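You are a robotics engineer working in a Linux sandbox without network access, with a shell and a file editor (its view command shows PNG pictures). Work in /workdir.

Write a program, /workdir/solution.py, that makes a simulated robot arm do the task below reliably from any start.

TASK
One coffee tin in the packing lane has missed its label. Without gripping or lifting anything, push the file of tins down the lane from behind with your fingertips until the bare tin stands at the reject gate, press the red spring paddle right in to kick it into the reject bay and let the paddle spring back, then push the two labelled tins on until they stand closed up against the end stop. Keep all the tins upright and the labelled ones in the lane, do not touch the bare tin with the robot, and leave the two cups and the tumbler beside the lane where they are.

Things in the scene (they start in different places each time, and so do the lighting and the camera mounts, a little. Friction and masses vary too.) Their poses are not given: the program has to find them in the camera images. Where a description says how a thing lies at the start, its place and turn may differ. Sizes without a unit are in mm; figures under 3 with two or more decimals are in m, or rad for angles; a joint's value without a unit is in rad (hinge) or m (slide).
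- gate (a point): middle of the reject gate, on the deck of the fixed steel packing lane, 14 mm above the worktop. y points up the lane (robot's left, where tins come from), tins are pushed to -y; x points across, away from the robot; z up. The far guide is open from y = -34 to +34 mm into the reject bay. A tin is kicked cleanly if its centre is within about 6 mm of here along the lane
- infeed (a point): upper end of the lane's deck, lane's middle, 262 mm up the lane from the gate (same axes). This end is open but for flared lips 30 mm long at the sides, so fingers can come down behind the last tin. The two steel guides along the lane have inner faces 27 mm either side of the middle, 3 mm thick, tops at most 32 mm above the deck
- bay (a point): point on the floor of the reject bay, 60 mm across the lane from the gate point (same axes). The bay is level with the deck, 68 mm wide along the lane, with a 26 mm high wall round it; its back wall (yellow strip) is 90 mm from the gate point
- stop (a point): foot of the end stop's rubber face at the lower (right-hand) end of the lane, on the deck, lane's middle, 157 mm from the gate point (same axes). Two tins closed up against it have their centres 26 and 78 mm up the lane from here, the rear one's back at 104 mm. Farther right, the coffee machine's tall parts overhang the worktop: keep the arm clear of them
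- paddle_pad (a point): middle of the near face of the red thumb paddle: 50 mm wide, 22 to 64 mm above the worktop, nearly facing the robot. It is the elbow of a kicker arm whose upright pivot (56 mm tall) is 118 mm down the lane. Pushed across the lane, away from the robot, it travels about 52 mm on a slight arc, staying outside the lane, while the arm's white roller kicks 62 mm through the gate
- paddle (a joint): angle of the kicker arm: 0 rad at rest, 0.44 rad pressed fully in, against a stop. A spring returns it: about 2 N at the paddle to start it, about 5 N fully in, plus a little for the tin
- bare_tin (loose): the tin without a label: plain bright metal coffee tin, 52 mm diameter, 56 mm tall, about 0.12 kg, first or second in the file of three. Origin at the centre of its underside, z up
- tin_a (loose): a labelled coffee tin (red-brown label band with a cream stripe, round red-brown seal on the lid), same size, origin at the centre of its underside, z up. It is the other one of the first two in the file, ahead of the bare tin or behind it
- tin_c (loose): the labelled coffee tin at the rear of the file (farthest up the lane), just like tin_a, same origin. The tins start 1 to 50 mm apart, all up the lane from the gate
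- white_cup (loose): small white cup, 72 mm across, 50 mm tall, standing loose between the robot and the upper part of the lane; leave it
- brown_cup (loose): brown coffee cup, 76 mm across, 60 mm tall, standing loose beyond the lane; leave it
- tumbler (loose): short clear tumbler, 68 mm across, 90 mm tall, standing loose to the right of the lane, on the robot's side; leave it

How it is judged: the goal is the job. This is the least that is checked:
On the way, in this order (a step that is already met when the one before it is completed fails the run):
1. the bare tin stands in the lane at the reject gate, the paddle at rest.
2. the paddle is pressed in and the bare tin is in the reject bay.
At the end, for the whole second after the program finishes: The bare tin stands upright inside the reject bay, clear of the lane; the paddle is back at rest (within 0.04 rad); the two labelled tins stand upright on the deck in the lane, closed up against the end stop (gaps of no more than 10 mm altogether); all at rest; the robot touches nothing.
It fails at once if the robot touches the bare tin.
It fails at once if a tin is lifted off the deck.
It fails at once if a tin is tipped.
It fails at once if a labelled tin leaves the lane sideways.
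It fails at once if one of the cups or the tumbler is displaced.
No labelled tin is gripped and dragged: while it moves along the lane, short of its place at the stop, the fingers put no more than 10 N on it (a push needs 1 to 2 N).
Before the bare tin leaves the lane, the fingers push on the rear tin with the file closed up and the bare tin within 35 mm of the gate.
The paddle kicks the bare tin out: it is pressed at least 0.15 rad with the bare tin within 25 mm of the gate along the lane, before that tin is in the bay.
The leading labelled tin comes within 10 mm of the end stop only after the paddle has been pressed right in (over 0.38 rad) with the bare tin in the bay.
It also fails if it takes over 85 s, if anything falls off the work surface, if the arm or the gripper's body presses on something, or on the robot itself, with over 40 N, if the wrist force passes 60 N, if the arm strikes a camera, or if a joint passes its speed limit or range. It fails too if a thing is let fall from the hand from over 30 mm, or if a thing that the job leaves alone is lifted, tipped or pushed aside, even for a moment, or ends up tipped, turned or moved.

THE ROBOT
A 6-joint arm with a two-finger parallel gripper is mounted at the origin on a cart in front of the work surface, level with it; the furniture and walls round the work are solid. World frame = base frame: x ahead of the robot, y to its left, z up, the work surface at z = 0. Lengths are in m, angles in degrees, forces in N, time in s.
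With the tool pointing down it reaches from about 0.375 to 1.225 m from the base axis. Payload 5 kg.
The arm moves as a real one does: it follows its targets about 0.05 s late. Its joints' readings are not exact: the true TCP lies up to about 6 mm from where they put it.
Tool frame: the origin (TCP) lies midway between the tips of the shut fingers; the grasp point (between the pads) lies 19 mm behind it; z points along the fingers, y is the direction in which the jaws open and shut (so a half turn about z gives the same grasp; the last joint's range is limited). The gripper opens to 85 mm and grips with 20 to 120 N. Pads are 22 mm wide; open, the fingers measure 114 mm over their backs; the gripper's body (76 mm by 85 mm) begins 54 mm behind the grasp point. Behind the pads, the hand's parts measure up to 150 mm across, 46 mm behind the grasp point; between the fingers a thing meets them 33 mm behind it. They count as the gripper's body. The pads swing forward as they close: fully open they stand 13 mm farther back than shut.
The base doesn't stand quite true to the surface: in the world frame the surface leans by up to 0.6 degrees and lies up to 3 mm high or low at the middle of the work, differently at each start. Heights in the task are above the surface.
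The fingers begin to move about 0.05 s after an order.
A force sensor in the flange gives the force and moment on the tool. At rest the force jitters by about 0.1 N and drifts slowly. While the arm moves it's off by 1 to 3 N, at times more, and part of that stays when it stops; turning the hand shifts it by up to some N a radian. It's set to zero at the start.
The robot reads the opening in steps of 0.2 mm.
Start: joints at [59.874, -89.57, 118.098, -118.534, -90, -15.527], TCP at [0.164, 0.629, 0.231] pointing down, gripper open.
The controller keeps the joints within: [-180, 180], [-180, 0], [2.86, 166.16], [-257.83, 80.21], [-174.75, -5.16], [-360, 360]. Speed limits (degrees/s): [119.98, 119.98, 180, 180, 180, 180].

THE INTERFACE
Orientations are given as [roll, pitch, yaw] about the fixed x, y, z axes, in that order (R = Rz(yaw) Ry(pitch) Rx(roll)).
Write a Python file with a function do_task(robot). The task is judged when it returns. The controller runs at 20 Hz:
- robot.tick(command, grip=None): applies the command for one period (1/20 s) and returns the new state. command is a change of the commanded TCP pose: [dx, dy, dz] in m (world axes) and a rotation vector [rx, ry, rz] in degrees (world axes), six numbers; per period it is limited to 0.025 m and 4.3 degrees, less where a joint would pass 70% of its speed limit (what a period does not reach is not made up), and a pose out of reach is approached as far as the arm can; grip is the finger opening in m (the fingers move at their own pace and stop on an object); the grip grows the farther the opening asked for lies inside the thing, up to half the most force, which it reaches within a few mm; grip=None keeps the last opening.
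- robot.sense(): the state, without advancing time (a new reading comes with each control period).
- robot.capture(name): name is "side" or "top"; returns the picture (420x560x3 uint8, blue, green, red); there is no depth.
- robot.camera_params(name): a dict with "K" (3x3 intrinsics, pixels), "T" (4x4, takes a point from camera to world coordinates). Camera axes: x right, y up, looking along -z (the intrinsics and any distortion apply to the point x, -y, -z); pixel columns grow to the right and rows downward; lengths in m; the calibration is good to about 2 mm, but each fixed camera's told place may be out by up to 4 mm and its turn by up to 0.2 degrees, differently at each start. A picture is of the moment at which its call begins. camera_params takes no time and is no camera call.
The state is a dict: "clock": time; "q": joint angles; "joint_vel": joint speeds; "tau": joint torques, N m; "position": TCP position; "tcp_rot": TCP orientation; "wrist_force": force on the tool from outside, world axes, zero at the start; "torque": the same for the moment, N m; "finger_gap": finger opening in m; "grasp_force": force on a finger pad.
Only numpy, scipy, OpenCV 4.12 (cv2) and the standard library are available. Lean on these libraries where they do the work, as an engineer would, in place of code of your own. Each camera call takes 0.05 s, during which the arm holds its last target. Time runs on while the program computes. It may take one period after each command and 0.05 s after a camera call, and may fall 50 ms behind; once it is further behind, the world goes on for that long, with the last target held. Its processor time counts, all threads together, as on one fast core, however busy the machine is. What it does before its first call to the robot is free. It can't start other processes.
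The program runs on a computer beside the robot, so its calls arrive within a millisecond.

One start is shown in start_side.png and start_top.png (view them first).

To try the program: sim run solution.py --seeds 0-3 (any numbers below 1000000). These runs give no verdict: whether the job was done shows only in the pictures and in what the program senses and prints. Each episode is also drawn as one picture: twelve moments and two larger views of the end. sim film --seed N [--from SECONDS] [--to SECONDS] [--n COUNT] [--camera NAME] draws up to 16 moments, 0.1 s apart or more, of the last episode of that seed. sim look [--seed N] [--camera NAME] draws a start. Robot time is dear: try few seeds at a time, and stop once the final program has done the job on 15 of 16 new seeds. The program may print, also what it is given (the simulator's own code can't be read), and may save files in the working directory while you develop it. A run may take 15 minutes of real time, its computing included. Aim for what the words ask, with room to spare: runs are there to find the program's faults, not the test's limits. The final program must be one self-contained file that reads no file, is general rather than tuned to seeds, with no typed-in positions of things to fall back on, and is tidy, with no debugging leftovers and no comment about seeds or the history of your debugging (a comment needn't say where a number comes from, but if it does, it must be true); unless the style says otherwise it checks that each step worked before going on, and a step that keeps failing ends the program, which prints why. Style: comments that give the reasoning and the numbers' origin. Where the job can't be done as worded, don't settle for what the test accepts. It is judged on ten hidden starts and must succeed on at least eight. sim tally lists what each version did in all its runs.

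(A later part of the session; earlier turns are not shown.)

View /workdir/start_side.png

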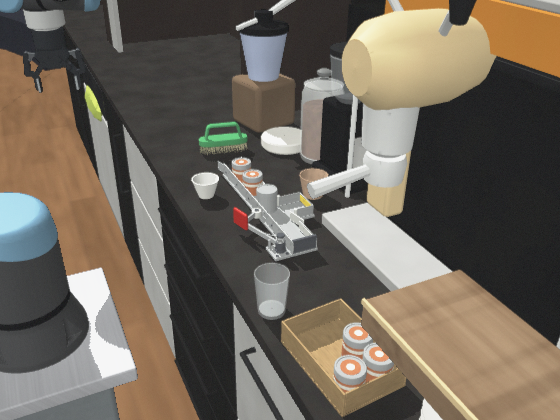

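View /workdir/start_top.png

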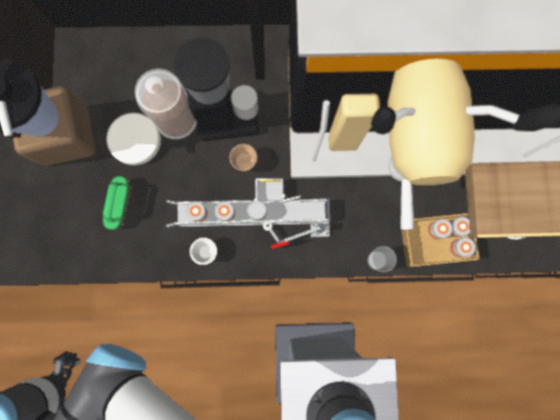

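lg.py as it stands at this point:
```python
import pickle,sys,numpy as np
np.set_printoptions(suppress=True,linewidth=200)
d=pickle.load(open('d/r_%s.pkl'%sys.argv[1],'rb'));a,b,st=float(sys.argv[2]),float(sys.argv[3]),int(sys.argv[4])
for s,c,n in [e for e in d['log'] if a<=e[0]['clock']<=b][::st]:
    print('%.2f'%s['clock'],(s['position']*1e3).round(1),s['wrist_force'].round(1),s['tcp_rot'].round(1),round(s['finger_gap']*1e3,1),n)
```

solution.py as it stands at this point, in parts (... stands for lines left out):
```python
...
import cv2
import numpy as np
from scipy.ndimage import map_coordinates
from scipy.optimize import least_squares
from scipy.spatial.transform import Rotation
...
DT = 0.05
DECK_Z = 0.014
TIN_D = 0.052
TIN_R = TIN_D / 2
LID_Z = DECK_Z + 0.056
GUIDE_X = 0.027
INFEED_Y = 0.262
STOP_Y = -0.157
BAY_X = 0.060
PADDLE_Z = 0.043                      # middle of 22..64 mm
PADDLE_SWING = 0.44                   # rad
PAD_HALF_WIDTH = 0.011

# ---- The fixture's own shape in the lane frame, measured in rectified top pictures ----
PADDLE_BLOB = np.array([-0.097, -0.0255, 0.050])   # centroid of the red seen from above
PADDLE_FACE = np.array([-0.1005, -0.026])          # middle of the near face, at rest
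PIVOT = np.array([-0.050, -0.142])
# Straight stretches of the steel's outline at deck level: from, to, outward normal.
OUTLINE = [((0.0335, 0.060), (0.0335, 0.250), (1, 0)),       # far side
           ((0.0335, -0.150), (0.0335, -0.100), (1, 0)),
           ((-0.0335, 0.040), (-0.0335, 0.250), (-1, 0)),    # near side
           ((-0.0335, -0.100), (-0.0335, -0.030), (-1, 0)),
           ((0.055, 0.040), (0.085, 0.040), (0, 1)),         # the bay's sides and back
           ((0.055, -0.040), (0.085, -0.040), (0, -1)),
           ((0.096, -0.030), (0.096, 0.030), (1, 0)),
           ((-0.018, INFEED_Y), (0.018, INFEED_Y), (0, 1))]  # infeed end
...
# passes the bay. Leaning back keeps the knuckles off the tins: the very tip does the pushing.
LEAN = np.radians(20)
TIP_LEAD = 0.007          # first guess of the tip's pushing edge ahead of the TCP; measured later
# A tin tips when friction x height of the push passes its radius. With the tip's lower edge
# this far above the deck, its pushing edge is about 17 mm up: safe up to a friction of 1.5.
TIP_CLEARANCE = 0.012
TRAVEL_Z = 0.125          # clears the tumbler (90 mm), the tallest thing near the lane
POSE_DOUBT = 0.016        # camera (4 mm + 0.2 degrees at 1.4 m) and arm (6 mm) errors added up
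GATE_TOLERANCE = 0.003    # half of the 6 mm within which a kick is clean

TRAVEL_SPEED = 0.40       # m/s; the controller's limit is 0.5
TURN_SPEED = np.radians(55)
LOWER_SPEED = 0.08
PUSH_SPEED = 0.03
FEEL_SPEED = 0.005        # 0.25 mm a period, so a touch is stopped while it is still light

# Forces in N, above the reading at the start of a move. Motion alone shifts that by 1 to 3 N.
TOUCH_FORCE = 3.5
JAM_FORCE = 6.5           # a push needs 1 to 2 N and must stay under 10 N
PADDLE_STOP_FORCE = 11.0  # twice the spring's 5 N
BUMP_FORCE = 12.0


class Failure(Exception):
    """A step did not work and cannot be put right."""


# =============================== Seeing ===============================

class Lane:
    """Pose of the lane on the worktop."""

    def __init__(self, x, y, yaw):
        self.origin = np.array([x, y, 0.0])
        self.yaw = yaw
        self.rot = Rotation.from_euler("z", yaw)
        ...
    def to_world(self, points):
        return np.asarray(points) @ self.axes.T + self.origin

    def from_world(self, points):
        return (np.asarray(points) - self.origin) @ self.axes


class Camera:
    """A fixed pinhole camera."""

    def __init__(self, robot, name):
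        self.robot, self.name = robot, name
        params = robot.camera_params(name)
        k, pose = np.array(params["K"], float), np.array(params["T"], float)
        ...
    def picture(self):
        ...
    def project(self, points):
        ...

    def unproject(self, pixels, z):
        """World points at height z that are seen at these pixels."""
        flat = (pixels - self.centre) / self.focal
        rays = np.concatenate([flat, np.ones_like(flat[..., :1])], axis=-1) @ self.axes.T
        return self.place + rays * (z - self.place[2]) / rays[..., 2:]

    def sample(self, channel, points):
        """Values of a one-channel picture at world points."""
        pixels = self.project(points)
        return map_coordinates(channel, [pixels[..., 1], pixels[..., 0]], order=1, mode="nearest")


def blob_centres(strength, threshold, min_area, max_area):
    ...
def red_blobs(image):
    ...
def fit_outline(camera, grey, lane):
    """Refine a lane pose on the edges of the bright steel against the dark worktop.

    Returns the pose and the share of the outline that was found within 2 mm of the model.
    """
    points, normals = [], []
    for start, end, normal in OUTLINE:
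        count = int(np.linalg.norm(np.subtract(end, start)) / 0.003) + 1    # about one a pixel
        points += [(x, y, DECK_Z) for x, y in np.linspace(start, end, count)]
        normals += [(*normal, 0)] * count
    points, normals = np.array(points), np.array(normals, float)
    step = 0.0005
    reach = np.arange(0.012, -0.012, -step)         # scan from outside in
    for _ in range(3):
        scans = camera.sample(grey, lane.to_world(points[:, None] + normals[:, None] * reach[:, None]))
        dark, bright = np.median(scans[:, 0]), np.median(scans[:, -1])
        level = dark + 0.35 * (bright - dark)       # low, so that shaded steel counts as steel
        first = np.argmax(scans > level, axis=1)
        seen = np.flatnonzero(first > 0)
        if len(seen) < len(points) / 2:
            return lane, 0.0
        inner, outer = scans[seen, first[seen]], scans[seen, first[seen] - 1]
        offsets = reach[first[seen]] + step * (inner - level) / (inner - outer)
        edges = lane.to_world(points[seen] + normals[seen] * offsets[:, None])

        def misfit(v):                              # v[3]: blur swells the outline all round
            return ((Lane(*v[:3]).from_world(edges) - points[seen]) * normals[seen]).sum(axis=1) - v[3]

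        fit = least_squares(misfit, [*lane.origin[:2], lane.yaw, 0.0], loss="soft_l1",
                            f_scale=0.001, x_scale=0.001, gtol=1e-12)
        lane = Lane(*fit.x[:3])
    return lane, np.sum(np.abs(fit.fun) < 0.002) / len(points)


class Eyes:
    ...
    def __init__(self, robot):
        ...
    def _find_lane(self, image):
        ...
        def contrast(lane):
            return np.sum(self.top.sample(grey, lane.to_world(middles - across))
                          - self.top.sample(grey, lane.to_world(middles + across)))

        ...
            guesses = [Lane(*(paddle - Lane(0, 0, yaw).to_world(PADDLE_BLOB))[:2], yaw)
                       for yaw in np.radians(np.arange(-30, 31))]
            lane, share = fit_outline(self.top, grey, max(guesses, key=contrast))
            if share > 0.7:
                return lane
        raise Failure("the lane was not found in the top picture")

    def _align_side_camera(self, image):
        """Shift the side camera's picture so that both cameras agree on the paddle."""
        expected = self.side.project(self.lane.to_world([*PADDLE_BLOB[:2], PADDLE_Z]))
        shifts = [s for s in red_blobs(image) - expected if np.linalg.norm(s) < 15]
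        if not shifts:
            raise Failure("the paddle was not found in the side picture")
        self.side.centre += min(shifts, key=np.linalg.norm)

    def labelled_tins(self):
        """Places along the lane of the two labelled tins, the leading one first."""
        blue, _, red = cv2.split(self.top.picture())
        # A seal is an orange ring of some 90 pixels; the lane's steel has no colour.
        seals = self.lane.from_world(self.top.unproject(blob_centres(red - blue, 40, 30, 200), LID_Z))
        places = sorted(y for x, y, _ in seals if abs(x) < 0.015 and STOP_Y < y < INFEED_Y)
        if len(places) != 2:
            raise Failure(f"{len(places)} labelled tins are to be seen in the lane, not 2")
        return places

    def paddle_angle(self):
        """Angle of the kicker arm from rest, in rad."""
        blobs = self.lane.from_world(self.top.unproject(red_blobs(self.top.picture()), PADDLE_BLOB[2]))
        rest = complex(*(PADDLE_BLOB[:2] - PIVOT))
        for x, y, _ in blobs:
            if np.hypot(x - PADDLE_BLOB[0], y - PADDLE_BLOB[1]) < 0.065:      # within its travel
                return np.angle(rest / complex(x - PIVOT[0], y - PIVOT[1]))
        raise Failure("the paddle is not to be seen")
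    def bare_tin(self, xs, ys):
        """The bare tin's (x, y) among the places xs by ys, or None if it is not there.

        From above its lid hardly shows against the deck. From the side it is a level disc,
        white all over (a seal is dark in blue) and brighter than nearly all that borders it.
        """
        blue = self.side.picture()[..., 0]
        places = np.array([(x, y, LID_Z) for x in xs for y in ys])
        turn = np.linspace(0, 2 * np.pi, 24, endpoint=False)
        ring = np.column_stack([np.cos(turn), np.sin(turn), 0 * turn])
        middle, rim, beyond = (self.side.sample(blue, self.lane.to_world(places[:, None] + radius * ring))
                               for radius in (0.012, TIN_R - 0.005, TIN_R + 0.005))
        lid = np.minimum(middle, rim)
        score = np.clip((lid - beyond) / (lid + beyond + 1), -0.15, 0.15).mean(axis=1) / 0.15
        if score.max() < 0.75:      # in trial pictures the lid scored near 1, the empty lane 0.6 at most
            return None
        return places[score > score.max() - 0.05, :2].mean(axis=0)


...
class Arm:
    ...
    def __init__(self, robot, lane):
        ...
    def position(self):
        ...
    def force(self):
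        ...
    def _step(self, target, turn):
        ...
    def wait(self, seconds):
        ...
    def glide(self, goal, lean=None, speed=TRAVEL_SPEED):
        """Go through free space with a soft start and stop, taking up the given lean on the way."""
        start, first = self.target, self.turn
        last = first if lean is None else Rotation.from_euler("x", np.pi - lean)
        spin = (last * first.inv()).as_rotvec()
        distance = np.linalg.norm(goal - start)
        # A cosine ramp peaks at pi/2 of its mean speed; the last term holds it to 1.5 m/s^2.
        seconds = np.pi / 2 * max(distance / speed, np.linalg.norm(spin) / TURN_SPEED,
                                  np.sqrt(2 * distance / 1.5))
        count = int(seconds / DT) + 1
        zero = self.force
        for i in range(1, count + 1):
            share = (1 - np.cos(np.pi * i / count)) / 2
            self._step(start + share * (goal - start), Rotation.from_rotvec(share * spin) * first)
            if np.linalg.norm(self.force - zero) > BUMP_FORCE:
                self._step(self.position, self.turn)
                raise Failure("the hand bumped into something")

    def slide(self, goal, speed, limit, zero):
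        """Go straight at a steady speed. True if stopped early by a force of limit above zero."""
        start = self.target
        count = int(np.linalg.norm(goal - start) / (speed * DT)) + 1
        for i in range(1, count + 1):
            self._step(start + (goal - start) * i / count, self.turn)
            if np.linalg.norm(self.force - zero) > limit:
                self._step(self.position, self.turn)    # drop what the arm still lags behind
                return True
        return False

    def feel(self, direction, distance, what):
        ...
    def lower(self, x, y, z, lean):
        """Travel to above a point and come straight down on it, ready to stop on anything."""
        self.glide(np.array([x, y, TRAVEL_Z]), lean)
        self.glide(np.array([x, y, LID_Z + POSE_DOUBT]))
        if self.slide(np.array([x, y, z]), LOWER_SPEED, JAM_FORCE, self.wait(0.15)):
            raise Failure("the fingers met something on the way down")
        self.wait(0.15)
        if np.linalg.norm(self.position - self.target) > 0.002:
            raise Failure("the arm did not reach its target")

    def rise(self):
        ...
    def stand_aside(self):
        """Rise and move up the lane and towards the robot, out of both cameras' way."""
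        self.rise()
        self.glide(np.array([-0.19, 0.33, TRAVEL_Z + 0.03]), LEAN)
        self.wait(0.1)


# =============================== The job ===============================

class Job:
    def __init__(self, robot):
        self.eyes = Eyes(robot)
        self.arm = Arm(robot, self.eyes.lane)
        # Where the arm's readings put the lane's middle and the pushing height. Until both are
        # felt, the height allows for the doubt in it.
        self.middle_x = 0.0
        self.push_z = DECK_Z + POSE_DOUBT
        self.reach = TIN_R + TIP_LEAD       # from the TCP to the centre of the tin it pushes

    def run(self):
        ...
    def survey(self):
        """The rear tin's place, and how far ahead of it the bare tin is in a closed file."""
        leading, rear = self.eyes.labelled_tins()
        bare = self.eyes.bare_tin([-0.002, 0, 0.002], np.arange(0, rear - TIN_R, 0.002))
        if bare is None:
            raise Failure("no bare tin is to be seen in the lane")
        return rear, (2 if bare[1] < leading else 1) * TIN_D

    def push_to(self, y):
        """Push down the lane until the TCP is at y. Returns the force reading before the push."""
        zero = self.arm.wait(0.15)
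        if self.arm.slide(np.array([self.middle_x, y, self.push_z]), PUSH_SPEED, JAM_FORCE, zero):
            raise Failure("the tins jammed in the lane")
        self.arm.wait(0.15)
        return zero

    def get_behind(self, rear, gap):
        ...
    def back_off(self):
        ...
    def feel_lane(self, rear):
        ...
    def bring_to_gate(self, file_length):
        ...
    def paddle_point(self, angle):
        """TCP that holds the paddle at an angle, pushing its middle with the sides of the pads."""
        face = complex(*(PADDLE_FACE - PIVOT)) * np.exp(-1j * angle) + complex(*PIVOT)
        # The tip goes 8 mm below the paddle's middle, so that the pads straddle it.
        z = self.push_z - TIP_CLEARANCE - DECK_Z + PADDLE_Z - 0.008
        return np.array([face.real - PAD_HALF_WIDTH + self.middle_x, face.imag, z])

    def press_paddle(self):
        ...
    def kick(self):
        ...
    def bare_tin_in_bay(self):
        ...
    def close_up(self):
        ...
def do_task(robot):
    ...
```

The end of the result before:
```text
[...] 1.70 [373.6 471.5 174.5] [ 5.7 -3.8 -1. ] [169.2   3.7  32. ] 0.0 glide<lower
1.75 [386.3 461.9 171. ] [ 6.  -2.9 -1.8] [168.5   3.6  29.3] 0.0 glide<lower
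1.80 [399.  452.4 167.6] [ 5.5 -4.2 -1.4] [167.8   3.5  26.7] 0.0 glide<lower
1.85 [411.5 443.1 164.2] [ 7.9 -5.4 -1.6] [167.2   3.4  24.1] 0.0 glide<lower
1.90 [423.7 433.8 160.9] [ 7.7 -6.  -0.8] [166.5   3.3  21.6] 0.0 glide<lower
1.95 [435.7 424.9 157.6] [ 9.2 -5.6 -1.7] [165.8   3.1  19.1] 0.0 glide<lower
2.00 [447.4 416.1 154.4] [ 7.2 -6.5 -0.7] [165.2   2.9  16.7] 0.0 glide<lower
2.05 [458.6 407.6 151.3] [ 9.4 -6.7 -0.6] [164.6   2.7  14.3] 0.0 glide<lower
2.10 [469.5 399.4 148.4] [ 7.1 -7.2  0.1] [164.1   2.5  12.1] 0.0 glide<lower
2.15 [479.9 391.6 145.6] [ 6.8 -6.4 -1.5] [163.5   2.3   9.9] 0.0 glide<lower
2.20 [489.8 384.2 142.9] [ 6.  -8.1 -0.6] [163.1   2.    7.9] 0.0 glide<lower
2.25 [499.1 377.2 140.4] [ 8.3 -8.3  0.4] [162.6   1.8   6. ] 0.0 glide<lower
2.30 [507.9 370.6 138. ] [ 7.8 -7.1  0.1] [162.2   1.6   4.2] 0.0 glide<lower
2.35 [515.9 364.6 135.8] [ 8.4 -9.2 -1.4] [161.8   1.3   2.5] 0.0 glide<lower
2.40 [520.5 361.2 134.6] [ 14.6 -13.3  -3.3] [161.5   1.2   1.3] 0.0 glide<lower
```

```bash
cd /workdir; python3 - <<'E'
s=open('solution.py').read()
s=s.replace('''                raise Failure("the hand bumped into something")
''','''                raise Failure("the hand bumped into something")
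            zero += 0.2 * (self.force - zero)       # turning the hand shifts the sensor's zero
''')
open('solution.py','w').write(s)
E
cat solution.py wrap.txt > dev.py; sim run dev.py --seeds 0
```

```text
seed 0: ran (53.45 s, 0.1 s of it while the program computed)
  peaks (forces smoothed over 0.04 s; joint_speed as a share of its limit): {'wrist_N': 10.98, 'joint_speed': 0.52}
  printed:
    felt -0.02322174957620981 0.008967322820532165 0.02860681668517217
    gate -0.035244306544029845 0.06881210095541852 0.01678389720569434 0.032137109624806856
    gate -0.05200384807564061 0.052014147106793515 5.14951557645249e-06 0.03209156194208579
    bare [-0.00373333 -0.006     ]
    paddle True -0.00021766229132362536
    angle -0.0019929534578897678 [np.float64(-0.052088290539931234), np.float64(0.05204043559972106)] [ 0.0556     -0.01086667]
    end -0.13209824906259932 -0.08037540363430937 -0.07912710051118749
    Done: the bare tin is in the bay and the labelled tins are at the end stop.
    log 04655 t 52.05
seed 0 drawn, picture: /workdir/pics/film_10_0.png
1 run
```

View /workdir/pics/film_10_0.png

```bash
cd /workdir; python3 -c "import matplotlib; print(1)"; cat > pl.py <<'E'
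import pickle,sys,numpy as np,cv2
rows=[];pics=[]
for k in sys.argv[1:]:
    d=pickle.load(open('d/r_%s.pkl'%k,'rb'));L=d['log']
    t=np.array([e[0]['clock'] for e in L]);F=np.array([e[0]['wrist_force'] for e in L]);F=F-np.median(F,0)
    H=400 if len(sys.argv)<4 else 240;g=H/40
    im=np.full((H,1800,3),255,np.uint8)
    for v in range(-20,21,5): cv2.line(im,(0,int(H/2-v*g)),(1800,int(H/2-v*g)),(220,)*3)
    last=None;j=0
    for e in L:
        if e[2]!=last and e[2].startswith('slide'): j+=1;cv2.putText(im,e[2][6:12],(int(e[0]['clock']*28),12+12*(j%2)),0,.4,(0,0,0));cv2.line(im,(int(e[0]['clock']*28),0),(int(e[0]['clock']*28),H),(200,)*3)
        last=e[2]
    for s in range(0,64,5): cv2.putText(im,str(s),(s*28,H-3),0,.4,(0,0,0))
    cv2.putText(im,k,(0,40),0,.5,(0,0,0))
    for i,c in enumerate([(0,0,255),(0,160,0),(255,0,0)]): cv2.polylines(im,[np.c_[t*28,H/2-F[:,i]*g].astype(np.int32)],False,c)
    rows.append(im)
cv2.imwrite('f.png',np.vstack(rows))
d=pickle.load(open('d/r_%s.pkl'%sys.argv[1],'rb'));seen={}
for t,n,i in d['ims']: seen[(t,n)]=i
T=[cv2.resize(i[150:300,160:400],None,fx=2,fy=2,interpolation=cv2.INTER_CUBIC) for (t,n),i in seen.items() if n=='top'][1:5]
S=[cv2.resize(i[150:270,190:350],None,fx=3,fy=3,interpolation=cv2.INTER_CUBIC) for (t,n),i in seen.items() if n=='side'][:4]
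while len(T)<4:T.append(T[0]*0)
while len(S)<4:S.append(S[0]*0)
cv2.imwrite('i.png',np.vstack([np.hstack(T),np.hstack(S)]))
E
python3 pl.py 04655
```

View /workdir/f.png

View /workdir/i.png

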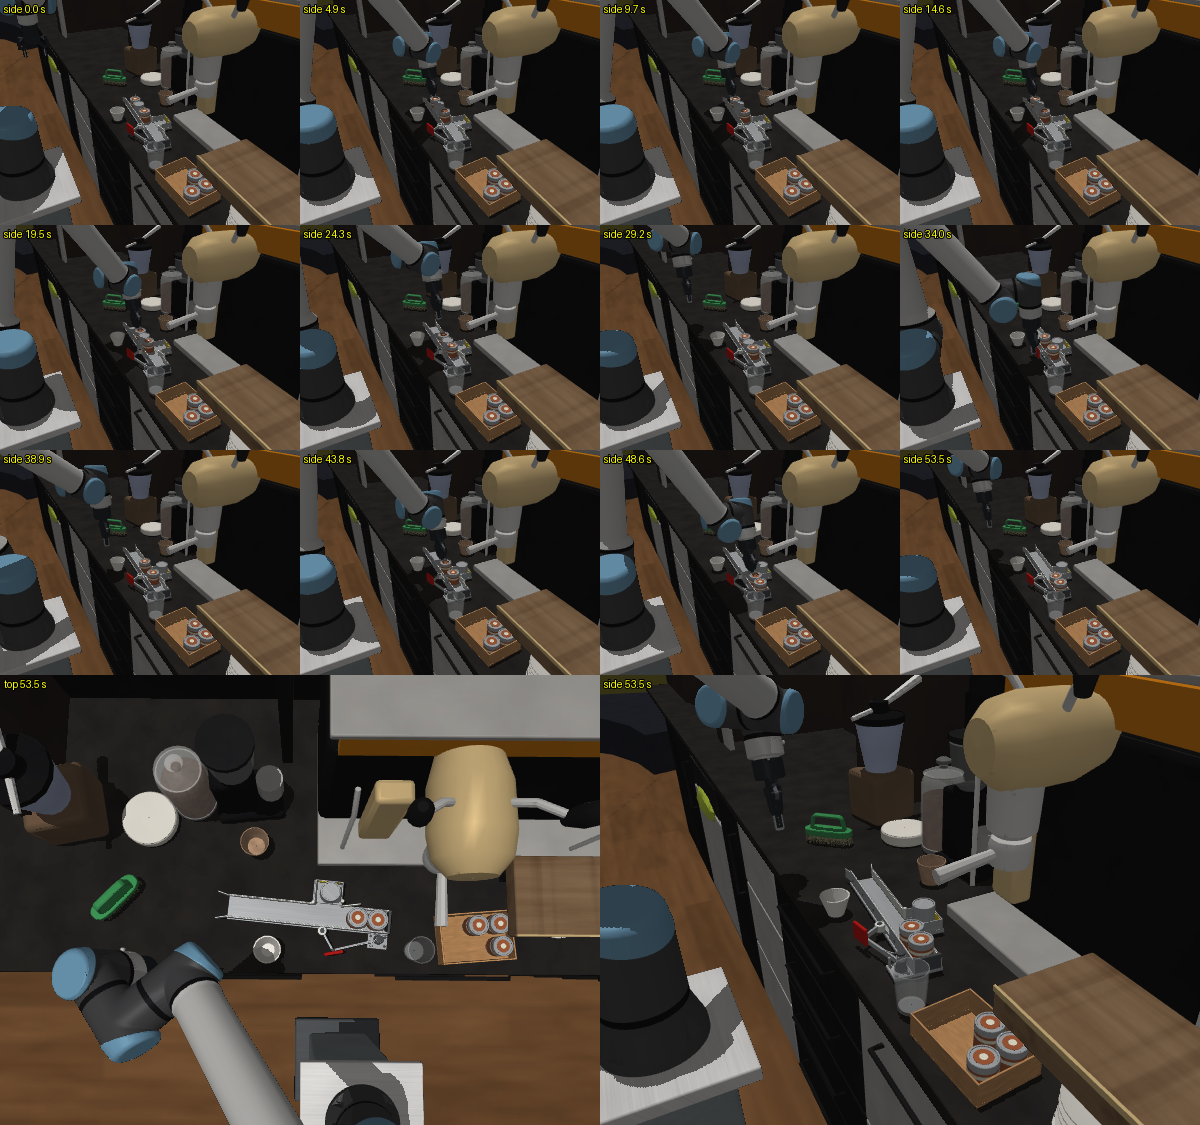

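```text
Traceback (most recent call last):
  File "<string>", line 1, in <module>
    import matplotlib; print(1)
    ^^^^^^^^^^^^^^^^^
ModuleNotFoundError: No module named 'matplotlib'
```

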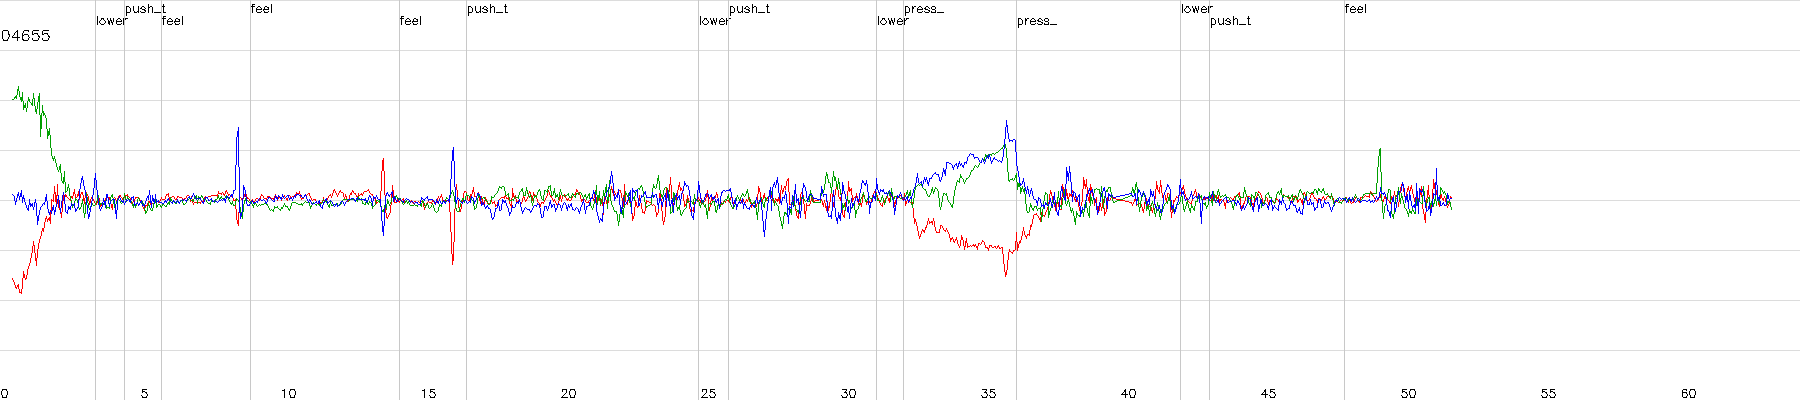

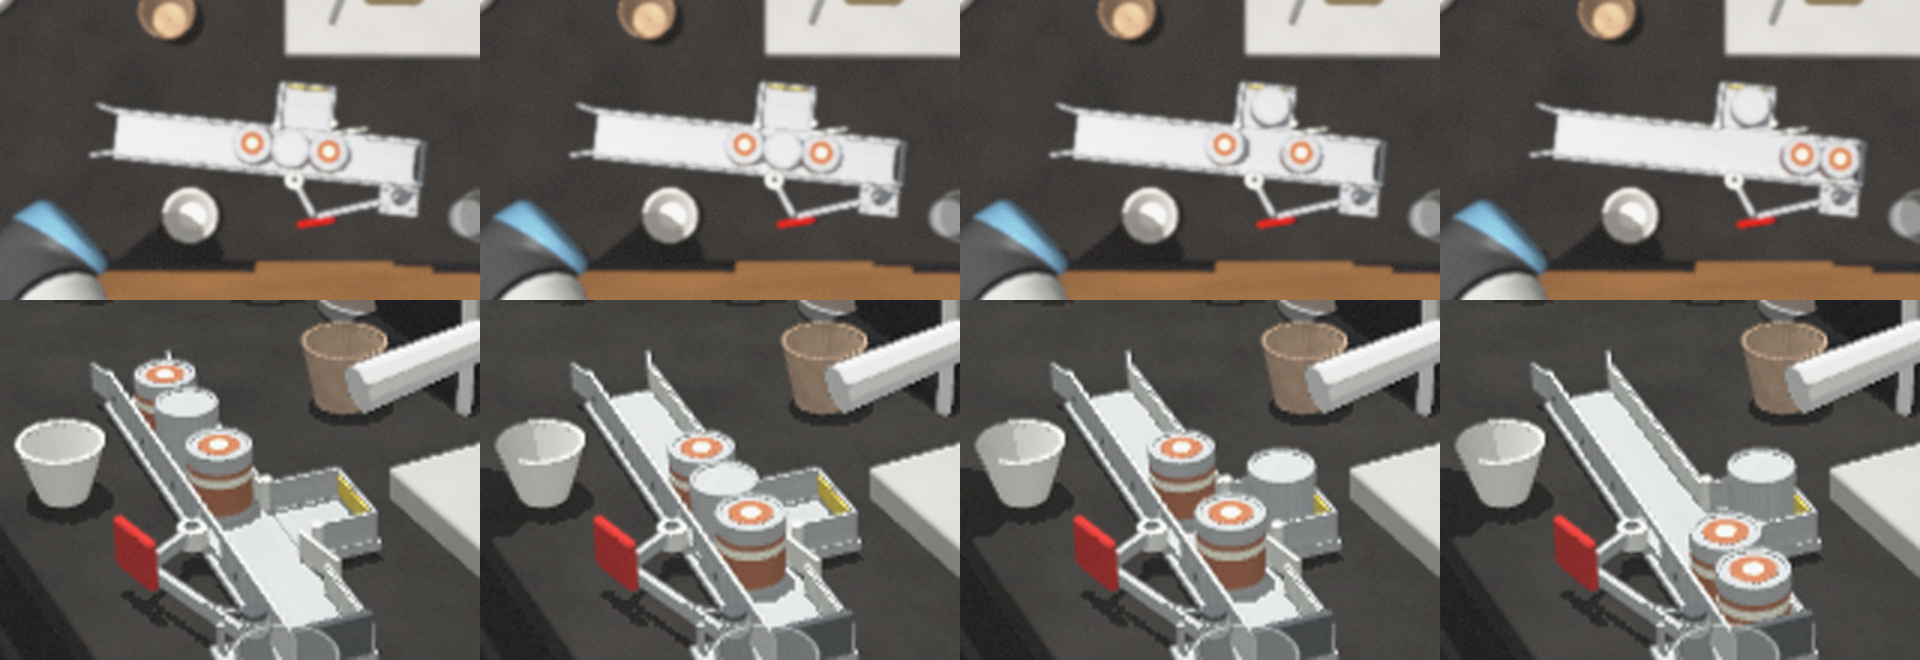

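```bash
cd /workdir; python3 - <<'E'
s=open('solution.py').read()
a=s.index('    def _align_side_camera');b=s.index('    def labelled_tins')
s=s[:a]+'''    def _align_side_camera(self, image):
        """Shift the side camera's picture so that both cameras agree on where the lids are.

        At its low angle, calibration errors alone would move a lid by up to 25 mm along the lane.
        """
        orange = image[..., 2] - image[..., 0]
        lids = np.array([(0, y, LID_Z) for y in self.labelled_tins()])
        steps = np.arange(-10, 10.1, 0.5)
        shifts = np.array([(u, v) for u in steps for v in steps])

        def colour(radius):
            ring = self.side.project(self.lane.to_world(lids[:, None] + radius * RING))
            return sample(orange, ring.reshape(-1, 2) + shifts[:, None]).mean(axis=1)

        # A seal is orange from about 8 to 17 mm out, with white inside it and steel round it.
        score = colour(0.013) - (colour(0.003) + colour(0.022)) / 2
        if score.max() < 30:
            raise Failure("the labelled tins were not found in the side picture")
        self.side.centre += shifts[np.argmax(score)]

'''+s[b:]
s=s.replace('''        turn = np.linspace(0, 2 * np.pi, 24, endpoint=False)
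        ring = np.column_stack([np.cos(turn), np.sin(turn), 0 * turn])
''','').replace('places[:, None] + radius * ring','places[:, None] + radius * RING')
s=s.replace('''        pixels = self.project(points)
        return map_coordinates(channel, [pixels[..., 1], pixels[..., 0]], order=1, mode="nearest")
''','''        return sample(channel, self.project(points))
''').replace('''class Camera:''','''def sample(channel, pixels):
    """Interpolated values of a one-channel picture at (column, row) places."""
    return map_coordinates(channel, [pixels[..., 1], pixels[..., 0]], order=1, mode="nearest")


class Camera:''').replace('def sample(self, channel, points)','def values(self, channel, points)').replace('camera.sample','camera.values').replace('top.sample','top.values').replace('side.sample','side.values')
s=s.replace('''class Lane:''','''RING = np.array([(np.cos(a), np.sin(a), 0) for a in np.radians(range(0, 360, 15))])


class Lane:''')
s=s.replace('''        """Go straight at a steady speed. True if stopped early by a force of limit above zero."""
        start = self.target
        count = int(np.linalg.norm(goal - start) / (speed * DT)) + 1
''','''        """Go straight at a steady speed. True if stopped early by a resistance of limit.

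        Rubbing adds forces across the motion, so those are allowed to be larger.
        """
        start = self.target
        distance = np.linalg.norm(goal - start)
        heading = (goal - start) / max(distance, 1e-9)
        count = int(distance / (speed * DT)) + 1
''').replace('''            if np.linalg.norm(self.force - zero) > limit:
''','''            force = self.force - zero
            if -force @ heading > limit or np.linalg.norm(force) > 1.5 * limit:
''')
s=s.replace("PADDLE_STOP_FORCE = 11.0  # twice the spring's 5 N","PADDLE_STOP_FORCE = 10.0  # twice the spring's 5 N")
s=s.replace('''        # The tip goes 8 mm below the paddle's middle, so that the pads straddle it.
        z = self.push_z - TIP_CLEARANCE - DECK_Z + PADDLE_Z - 0.008
''','''        z = self.push_z - TIP_CLEARANCE - DECK_Z + PADDLE_Z
''')
open('solution.py','w').write(s)
E
cat > off.py <<'E'
import pickle,glob,time,numpy as np,solution as S
class R:
    def __init__(s,d): s.d=d;s.i=0
    def camera_params(s,n): return s.d[n][0]
    def capture(s,n): s.i+=1; return s.d[n][1][s.i%len(s.d[n][1])]
for f in sorted(glob.glob('d/p_*.pkl')):
    r=R(pickle.load(open(f,'rb')));t=time.time();e=S.Eyes(r);t=time.time()-t
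    a,c=e.labelled_tins()
    print(np.round([a,c],4),round(t,2),(e.side.centre-r.d['side'][0]['K'][:2,2]).round(1),e.bare_tin(np.arange(-.01,.011,.002),np.arange(0,c,.002)).round(4))
E
python3 off.py; cat solution.py wrap.txt > dev.py; sim run dev.py --seeds 1-4
```

```text
[0.0569 0.1883] 0.08 [-1.5  0. ] [-0.0002  0.1296]
[0.046 0.204] 0.07 [0. 2.] [0.0013 0.1167]
[0.0513 0.205 ] 0.09 [-2. -1.] [-0.0002  0.1259]
[0.1134 0.2088] 0.08 [2.5 2. ] [0.0008 0.0449]
[0.1245 0.2086] 0.08 [0.5 0. ] [0.0016 0.044 ]
[0.0501 0.2143] 0.07 [ 0.  -1.5] [0.0014 0.116 ]
[0.0437 0.2134] 0.08 [-1.  -0.5] [-1.000e-04  1.341e-01]
[0.1227 0.1992] 0.08 [-2.  0.] [-0.0007  0.0556]
seed 1: ran (53.45 s)
  peaks (forces smoothed over 0.04 s; joint_speed as a share of its limit): {'wrist_N': 9.79, 'joint_speed': 0.47}
  printed:
    felt -0.019366868196516767 0.012819572101827706 0.02465703211809093
    gate 0.07398215589774493 0.12567161854170156 0.02198215589774493 0.027323980456515462
    gate 0.05185873577371192 0.10366754139469608 -0.0001412642262880806 0.027354586733116554
    bare [ 0.00025 -0.00225]
    paddle True -0.0006083017310621747
    angle -0.006181886714415496 [np.float64(0.051878778776172196), np.float64(0.10364814010221114)] [ 0.06182609 -0.00843478]
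    end -0.13049068612385062 -0.07873759118451881 -0.07807182073403574
    Done: the bare tin is in the bay and the labelled tins are at the end stop.
    log 37394 t 52.15
seed 2: ran (54.77 s, 0.07 s of it while the program computed)
  peaks (forces smoothed over 0.04 s; joint_speed as a share of its limit): {'wrist_N': 14.23, 'joint_speed': 0.47}
  printed:
    felt -0.023260766604924855 0.008894436813189384 0.02599135422735763
    gate -0.03388223404364528 0.0702704670978744 0.018194116527114564 0.03069928527544287
    gate -0.05226603611796102 0.05174947963005065 -0.0002582782439551831 0.0310071958022963
    bare [-0.00075 -0.00325]
    paddle True -0.00018284525995032608
    angle -0.0034748879175701087 [np.float64(-0.052266355655431765), np.float64(0.051742433717135224)] [ 0.06015385 -0.00484615]
    end -0.13238201595998525 -0.0803911048058333 -0.07979858338928464
    Done: the bare tin is in the bay and the labelled tins are at the end stop.
    log 45596 t 53.4
seed 3: ran (53.45 s, 0.05 s of it while the program computed)
  peaks (forces smoothed over 0.04 s; joint_speed as a share of its limit): {'wrist_N': 14.38, 'joint_speed': 0.58}
  printed:
    felt -0.019732556472641993 0.012485287910855956 0.022682203925616214
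    gate -0.038865442028640014 0.06488242659127563 0.01300849228131781 0.03607390661093142
    gate -0.052037102845490964 0.051779482743750056 -0.00012881005087045372 0.03615305565253208
    bare [ 0.00109091 -0.00072727]
    paddle True 0.0014557997744018628
    angle 0.0048561527665164595 [np.float64(-0.05205896105616994), np.float64(0.051785368581104274)] [ 0.06234286 -0.006     ]
    end -0.1301946608414744 -0.07849486557892796 -0.07765595555520921
    Done: the bare tin is in the bay and the labelled tins are at the end stop.
    log 87872 t 52.1
seed 4: ran (52.53 s, 0.07 s of it while the program computed)
  peaks (forces smoothed over 0.04 s; joint_speed as a share of its limit): {'wrist_N': 14.77, 'joint_speed': 0.5}
  printed:
    felt -0.01699114563755459 0.015195489891041837 0.02740334073649593
    gate 0.06945044824502072 0.12152011298069881 0.017450448245020726 0.03150634809712946
    gate 0.05221440147665807 0.10418982226657929 0.00021440147665807013 0.031361762611333846
    bare [ 0.001 -0.003]
    paddle True -0.0010346698937816895
    angle -0.0030027226885145234 [np.float64(0.05219408523730316), np.float64(0.10420440454618063)] [ 0.06235294 -0.00623529]
    end -0.1308206109080693 -0.07899683416596136 -0.07792471474236917
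    Done: the bare tin is in the bay and the labelled tins are at the end stop.
    log 22390 t 51.15
seed 1 drawn, picture: /workdir/pics/film_14_1.png
seed 2 drawn, picture: /workdir/pics/film_14_2.png
seed 3 drawn, picture: /workdir/pics/film_14_3.png
seed 4 drawn, picture: /workdir/pics/film_14_4.png
4 run
```

```bash
cd /workdir; python3 pl.py 22390 37394 45596 87872; sim film --seed 4 --from 46.5 --to 50 --n 4 --camera top;  sim film --seed 4 --from 46.5 --to 50 --n 4 --camera side; sim tally
```

View /workdir/f.png

```text
picture: /workdir/pics/part_0_4.png
picture: /workdir/pics/part_1_4.png
version 1, probe.py: 8 runs, on seeds 0-7; peak wrist force 0 N, highest fall 0 mm, largest shift of a thing to be left alone 0 mm
version 2, dev.py: 1 runs, on seeds 0; peak wrist force 6 N, highest fall 0 mm, largest shift of a thing to be left alone 0 mm
version 3, dev.py: 1 runs, on seeds 0; peak wrist force 11 N, highest fall 0 mm, largest shift of a thing to be left alone 0 mm
version 4, dev.py: 4 runs, on seeds 1-4; peak wrist force 15 N, highest fall 0 mm, largest shift of a thing to be left alone 0 mm
The program as it stands hasn't run.
```

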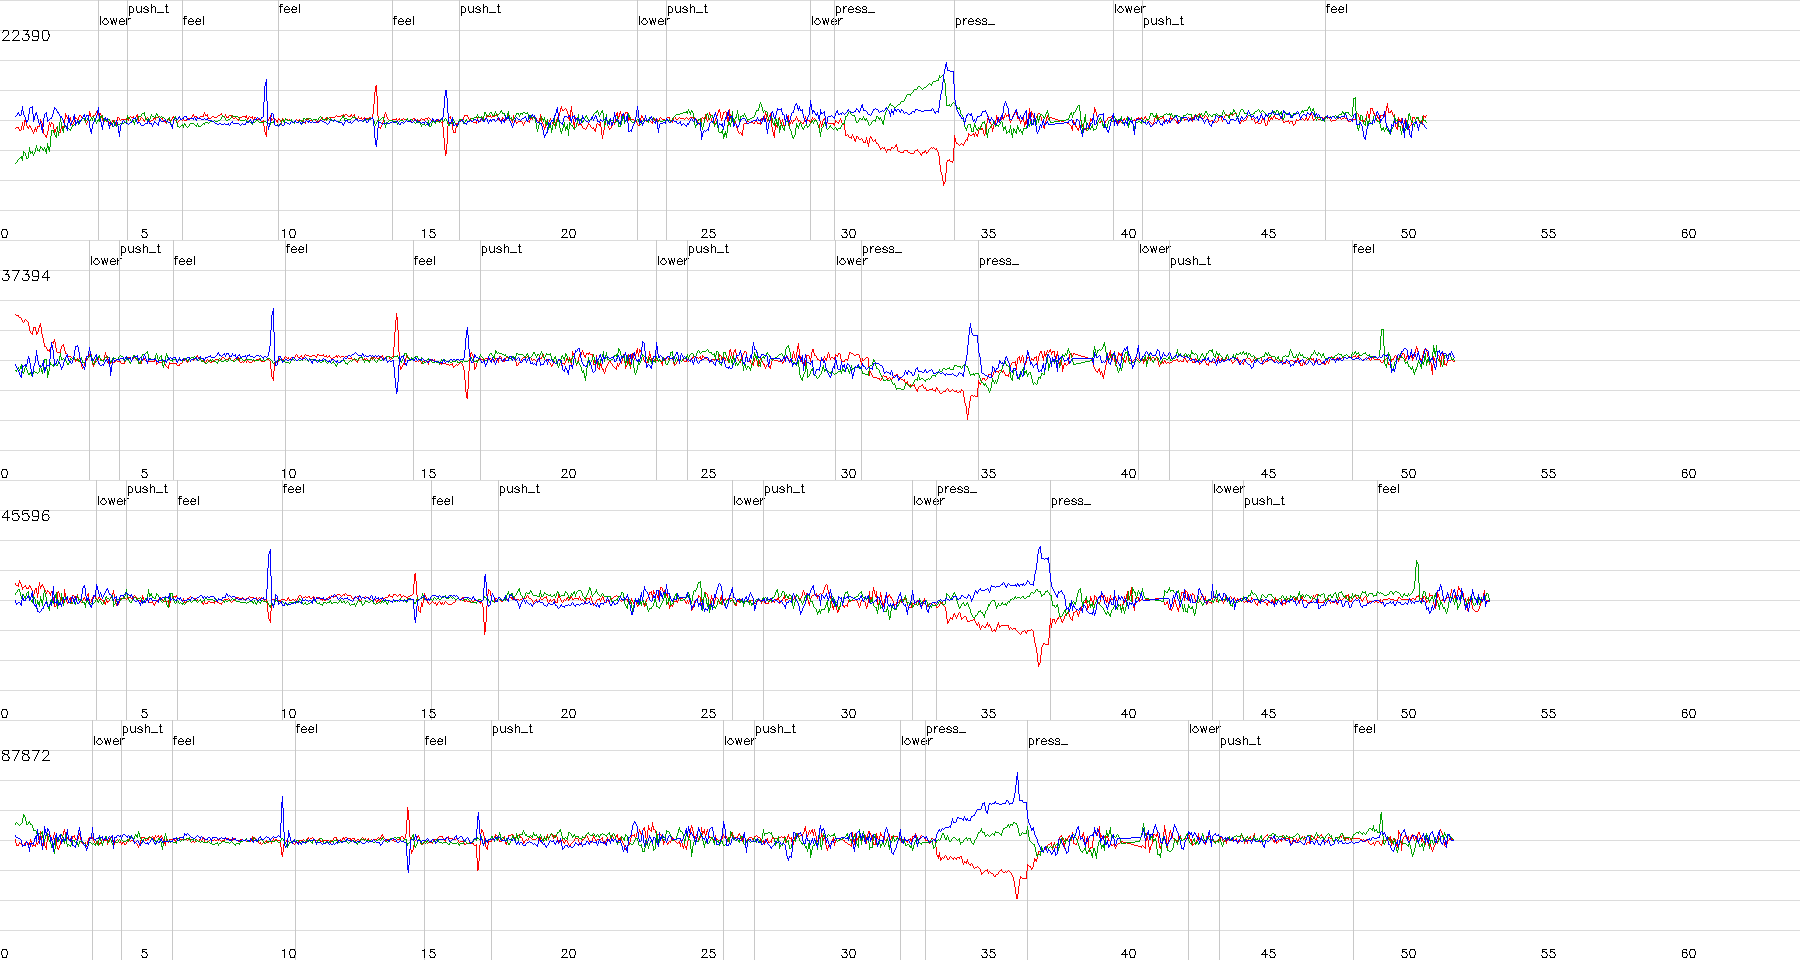

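View /workdir/pics/part_0_4.png

View /workdir/pics/part_1_4.png

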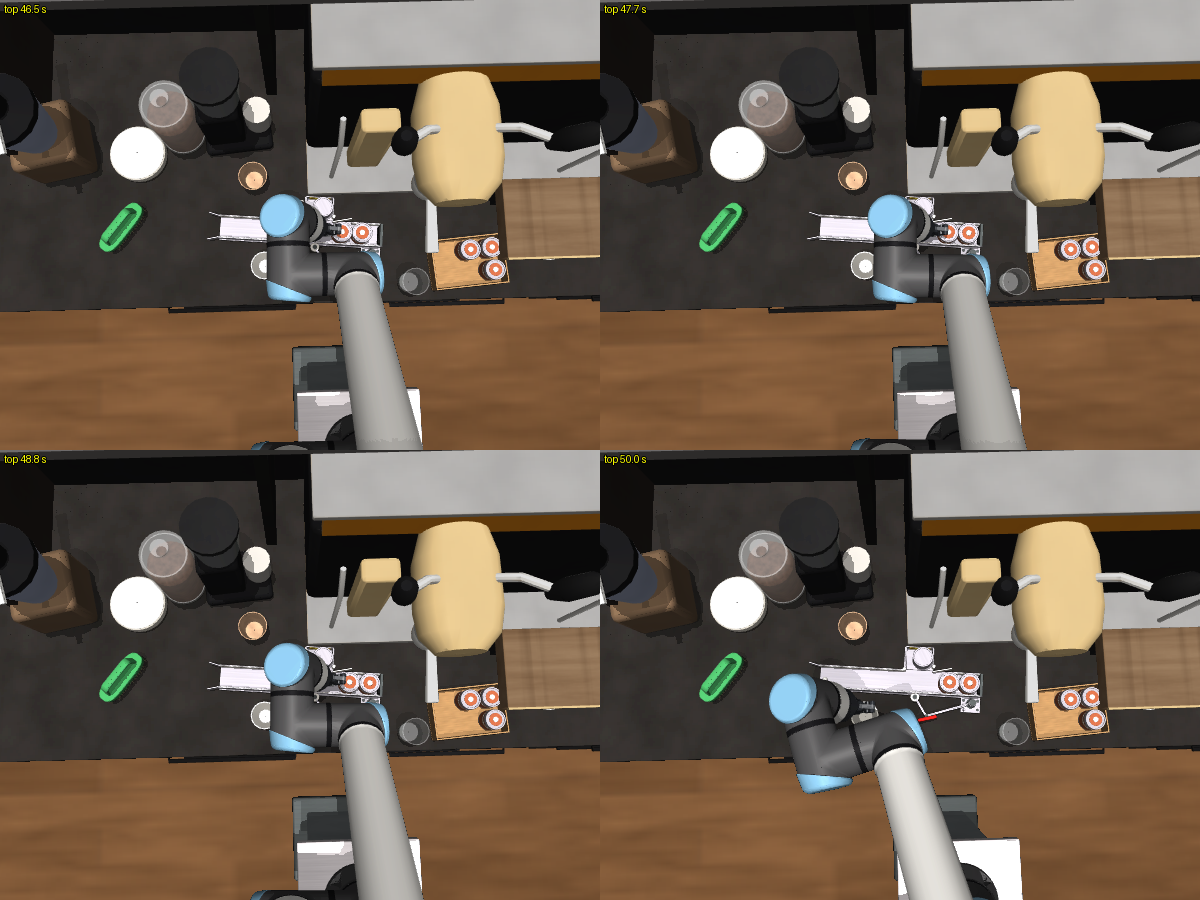

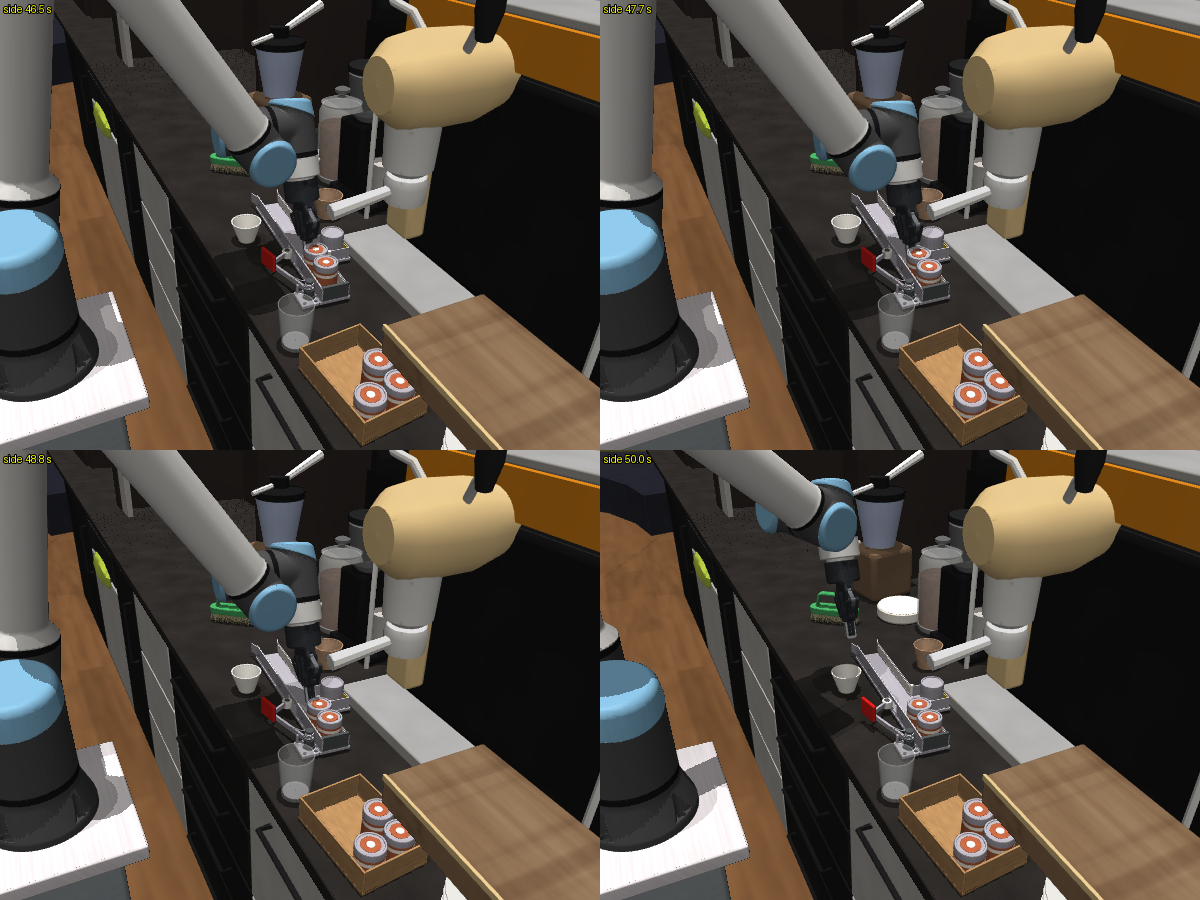

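```bash
cd /workdir; python3 - <<'E'
s=open('solution.py').read()
def rep(a,b):
    global s
    assert s.count(a)==1,a
    s=s.replace(a,b)
rep("would move a lid by up to 25 mm along the lane","can move a lid 10 mm along the lane")
rep("        if score.max() < 0.75:      # in trial pictures the lid scored near 1, the empty lane 0.6 at most","        if score.max() < 0.75:      # measured: about 1 on the lid, up to about 0.6 on the empty lane")
rep("POSE_DOUBT = 0.016        # camera (4 mm + 0.2 degrees at 1.4 m) and arm (6 mm) errors added up","POSE_DOUBT = 0.016        # just over the camera's (4 mm + 0.2 degrees at 1.4 m) and arm's (6 mm) errors")
rep("        # A seal is an orange ring of some 90 pixels; the lane's steel has no colour.\n","        # A seal is an orange ring about 12 pixels across; the lane's steel has no colour.\n")
rep("        self.glide(np.array([-0.19, 0.33, TRAVEL_Z + 0.03]), LEAN)\n","        self.glide(ASIDE, LEAN)\n")
rep("POSE_DOUBT = ","ASIDE = np.array([-0.19, 0.33, 0.155])      # from here the arm hides none of the lane\nPOSE_DOUBT = ")
rep("TRAVEL_SPEED = 0.40       # m/s; the controller's limit is 0.5","TRAVEL_SPEED = 0.40       # m/s; within the controller's limits of 0.5 m/s and 86 degrees/s")
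rep("PUSH_SPEED = 0.03\n","PUSH_SPEED = 0.03         # a tin coasts well under 1 mm from this speed\n")
rep("BUMP_FORCE = 12.0\n","BUMP_FORCE = 12.0         # in free space, where fast moves make the reading noisier\n")
rep("        self.glide(np.array([x, y, LID_Z + POSE_DOUBT]))\n","        self.glide(np.array([x, y, LID_Z + POSE_DOUBT]))    # nothing can be met above the lids\n")
s=s[:s.index("    def push_to(self, y):")]+'''    def get_behind(self, rear, gap=0.008):
        """Bring the tip down into the lane, a gap behind the tin whose centre is at y = rear."""
        self.arm.lower(self.middle_x, rear + self.reach + gap, self.push_z, LEAN)

    def push_to(self, y):
        """Push down the lane until the TCP is at y. If a tin catches, ease off and try again."""
        goal = np.array([self.middle_x, y, self.push_z])
        for _ in range(3):
            if not self.arm.slide(goal, PUSH_SPEED, JAM_FORCE, self.arm.wait(0.15)):
                self.arm.wait(0.15)
                return
            print("A tin caught; easing off.")
            self.back_off()
        raise Failure("the tins keep jamming in the lane")

    def back_off(self):
        """Draw the tip back from the tin, so that the next move cannot rub on it."""
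        self.arm.glide(self.arm.target + [0, 0.010, 0])

    def feel_lane(self, rear):
        """Come down behind the file and find the deck and the lane's middle by touch."""
        arm = self.arm
        self.get_behind(rear, POSE_DOUBT + 0.004)
        # The rear tin may stand at the very end: go in until the tip is surely over the deck
        # and between the straight guides, even after backing off.
        self.push_to(min(arm.target[1], INFEED_Y - 2 * POSE_DOUBT - 0.010))
        self.back_off()
        y = arm.target[1]
        self.push_z = arm.feel([0, 0, -1], 2 * POSE_DOUBT, "the deck")[2] + TIP_CLEARANCE
        play = 2 * (GUIDE_X - PAD_HALF_WIDTH)       # the tip's travel from guide to guide
        for _ in range(2):
            arm.glide(np.array([0, y, self.push_z]))
            near = arm.feel([-1, 0, 0], play / 2 + POSE_DOUBT, "the near guide")[0]
            # The far guide's place follows from the near one's, so most of the way can be quick.
            arm.glide(arm.target + [play - 0.009, 0, 0])
            far = arm.feel([1, 0, 0], 0.015, "the far guide")[0]
            if abs(far - near - play) < 0.003:
                self.middle_x = (near + far) / 2
                arm.glide(np.array([self.middle_x, y, self.push_z]))
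                return
        raise Failure("the guides were not felt the lane's width apart")

    def bring_to_gate(self, file_length):
        """Push until the bare tin is at the gate. There is no pulling back, so stop short first."""
        goal = file_length + POSE_DOUBT         # for the rear tin's centre
        for _ in range(3):
            self.push_to(goal + self.reach)
            pushed_to = self.arm.position[1]
            self.back_off()
            self.arm.stand_aside()
            leading, rear = self.eyes.labelled_tins()
            self.reach = pushed_to - rear       # takes up the camera's and the arm's errors
            # In a closed file the seals place the bare tin more finely than its own lid does.
            bare_y = leading - TIN_D if file_length > TIN_D else (leading + rear) / 2
            if bare_y < GATE_TOLERANCE:
                break
            goal = rear - bare_y
            self.get_behind(rear)
        else:
            raise Failure("the bare tin does not come down to the gate")
        if bare_y < -2 * GATE_TOLERANCE:
            raise Failure("the bare tin has gone past the gate")
        if self.eyes.bare_tin(np.arange(-0.006, 0.016, 0.002), np.arange(-0.010, 0.011, 0.002)) is None:
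            raise Failure("the bare tin is not to be seen at the gate")
        print(f"The bare tin is at the gate, {bare_y * 1000:+.1f} mm along the lane.")

    def paddle_point(self, angle):
        """TCP that holds the paddle at an angle, pushing its middle with the sides of the pads."""
        face = complex(*(PADDLE_FACE - PIVOT)) * np.exp(-1j * angle) + complex(*PIVOT)
        worktop = self.push_z - TIP_CLEARANCE - DECK_Z
        return np.array([face.real - PAD_HALF_WIDTH + self.middle_x, face.imag, worktop + PADDLE_Z])

    def press_paddle(self):
        """Press the paddle and let it back. True if its hard stop was met at full travel."""
        arm = self.arm
        clear = self.paddle_point(0) - [0.012, 0, 0]    # the face is turned: its upper end is 6 mm nearer
        arm.lower(*clear, lean=0.0)
        zero = arm.wait(0.15)
        # Slow enough not to throw the tin, and at a creep from 6 mm before the stop. The arc
        # runs on past the stop, so that it is the force that ends the press.
        creep_from = PADDLE_SWING - 0.05
        passed, stopped = [clear], False
        for angle in [*np.linspace(0, creep_from, 5), PADDLE_SWING + 0.08]:
            point = self.paddle_point(angle)
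            speed = PUSH_SPEED if angle <= creep_from else FEEL_SPEED
            stopped = arm.slide(point, speed, PADDLE_STOP_FORCE, zero)
            if stopped:
                break
            passed.append(point)
        short_by = self.paddle_point(PADDLE_SWING)[0] - arm.position[0]
        arm.wait(0.3)
        for point in reversed(passed):          # the spring keeps the paddle on the fingers
            arm.slide(point, 2 * PUSH_SPEED, np.inf, zero)
        return stopped and short_by < 0.005     # 5 mm is 0.04 rad of the swing

    def kick(self):
        """Kick the bare tin into the bay and see the paddle back at rest."""
        for _ in range(2):
            right_in = self.press_paddle()
            self.arm.stand_aside()
            if abs(self.eyes.paddle_angle()) > PADDLE_REST:
                raise Failure("the paddle has not sprung back")
            if right_in and self.bare_tin_in_bay():
                print("The paddle went right in and is back at rest; the bare tin is in the bay.")
                return
            print("The kick fell short.")
        raise Failure("the paddle does not kick the bare tin into the bay")

    def bare_tin_in_bay(self):
        """True if the bare tin is seen clear of the lane, and so of the fingers' path."""
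        bare = self.eyes.bare_tin(np.arange(0, BAY_X + 0.012, 0.002), np.arange(-0.016, 0.017, 0.002))
        return bare is not None and bare[0] > GUIDE_X + TIN_R

    def close_up(self):
        """Push the labelled tins on until the end stop is felt through them."""
        seated = STOP_Y + TIN_R + TIN_D         # the rear tin's centre
        _, rear = self.eyes.labelled_tins()
        for _ in range(2):
            self.get_behind(rear)
            # Creep from 6 mm before the stop is due to at most 8 mm after.
            self.push_to(min(seated + 0.006, rear) + self.reach)
            self.arm.feel([0, -1, 0], 0.014, "the end stop")
            self.back_off()
            self.arm.stand_aside()
            _, rear = self.eyes.labelled_tins()
            if rear < seated + 0.005:           # half of the 10 mm of gaps allowed
                break
        else:
            raise Failure("the labelled tins do not close up against the end stop")
        if not self.bare_tin_in_bay():
            raise Failure("the bare tin is no longer in the bay")
        print(f"The labelled tins are at the end stop; their gaps measure {(rear - seated) * 1000:+.1f} mm.")


def do_task(robot):
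    try:
        Job(robot).run()
    except Failure as failure:
        print(f"Stopped: {failure}.")
    else:
        print("Done.")
'''
rep("PAD_HALF_WIDTH = 0.011","PADDLE_REST = 0.04                    # rad\nPAD_HALF_WIDTH = 0.011")
rep("the face is turned: its upper end is 6 mm nearer","with room for the face's 13 degree turn")
rep("class Job:\n",'class Job:\n    """The steps of the job, and what has been learnt by touch along the way."""\n\n')
open('solution.py','w').write(s)
E
sim run solution.py --seeds 100-103
```

```text
seed 100: ran (53.45 s)
  peaks (forces smoothed over 0.04 s; joint_speed as a share of its limit): {'wrist_N': 14.07, 'joint_speed': 0.53}
  printed:
    The bare tin is at the gate, +0.1 mm along the lane.
    The paddle went right in and is back at rest; the bare tin is in the bay.
    The labelled tins are at the end stop; their gaps measure -0.4 mm.
    Done.
seed 101: ran (52.7 s)
  peaks (forces smoothed over 0.04 s; joint_speed as a share of its limit): {'wrist_N': 14.7, 'joint_speed': 0.49}
  printed:
    The bare tin is at the gate, +0.0 mm along the lane.
    The paddle went right in and is back at rest; the bare tin is in the bay.
    The labelled tins are at the end stop; their gaps measure +2.2 mm.
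    Done.
seed 102: ran (54.5 s)
  peaks (forces smoothed over 0.04 s; joint_speed as a share of its limit): {'wrist_N': 13.49, 'joint_speed': 0.51}
  printed:
    The bare tin is at the gate, -0.2 mm along the lane.
    The paddle went right in and is back at rest; the bare tin is in the bay.
    The labelled tins are at the end stop; their gaps measure -1.5 mm.
    Done.
seed 103: ran (54.4 s)
  peaks (forces smoothed over 0.04 s; joint_speed as a share of its limit): {'wrist_N': 13.43, 'joint_speed': 0.57}
  printed:
    The bare tin is at the gate, +0.1 mm along the lane.
    The paddle went right in and is back at rest; the bare tin is in the bay.
    The labelled tins are at the end stop; their gaps measure -0.1 mm.
    Done.
seed 100 drawn, picture: /workdir/pics/film_18_100.png
seed 101 drawn, picture: /workdir/pics/film_18_101.png
seed 102 drawn, picture: /workdir/pics/film_18_102.png
seed 103 drawn, picture: /workdir/pics/film_18_103.png
4 run
```

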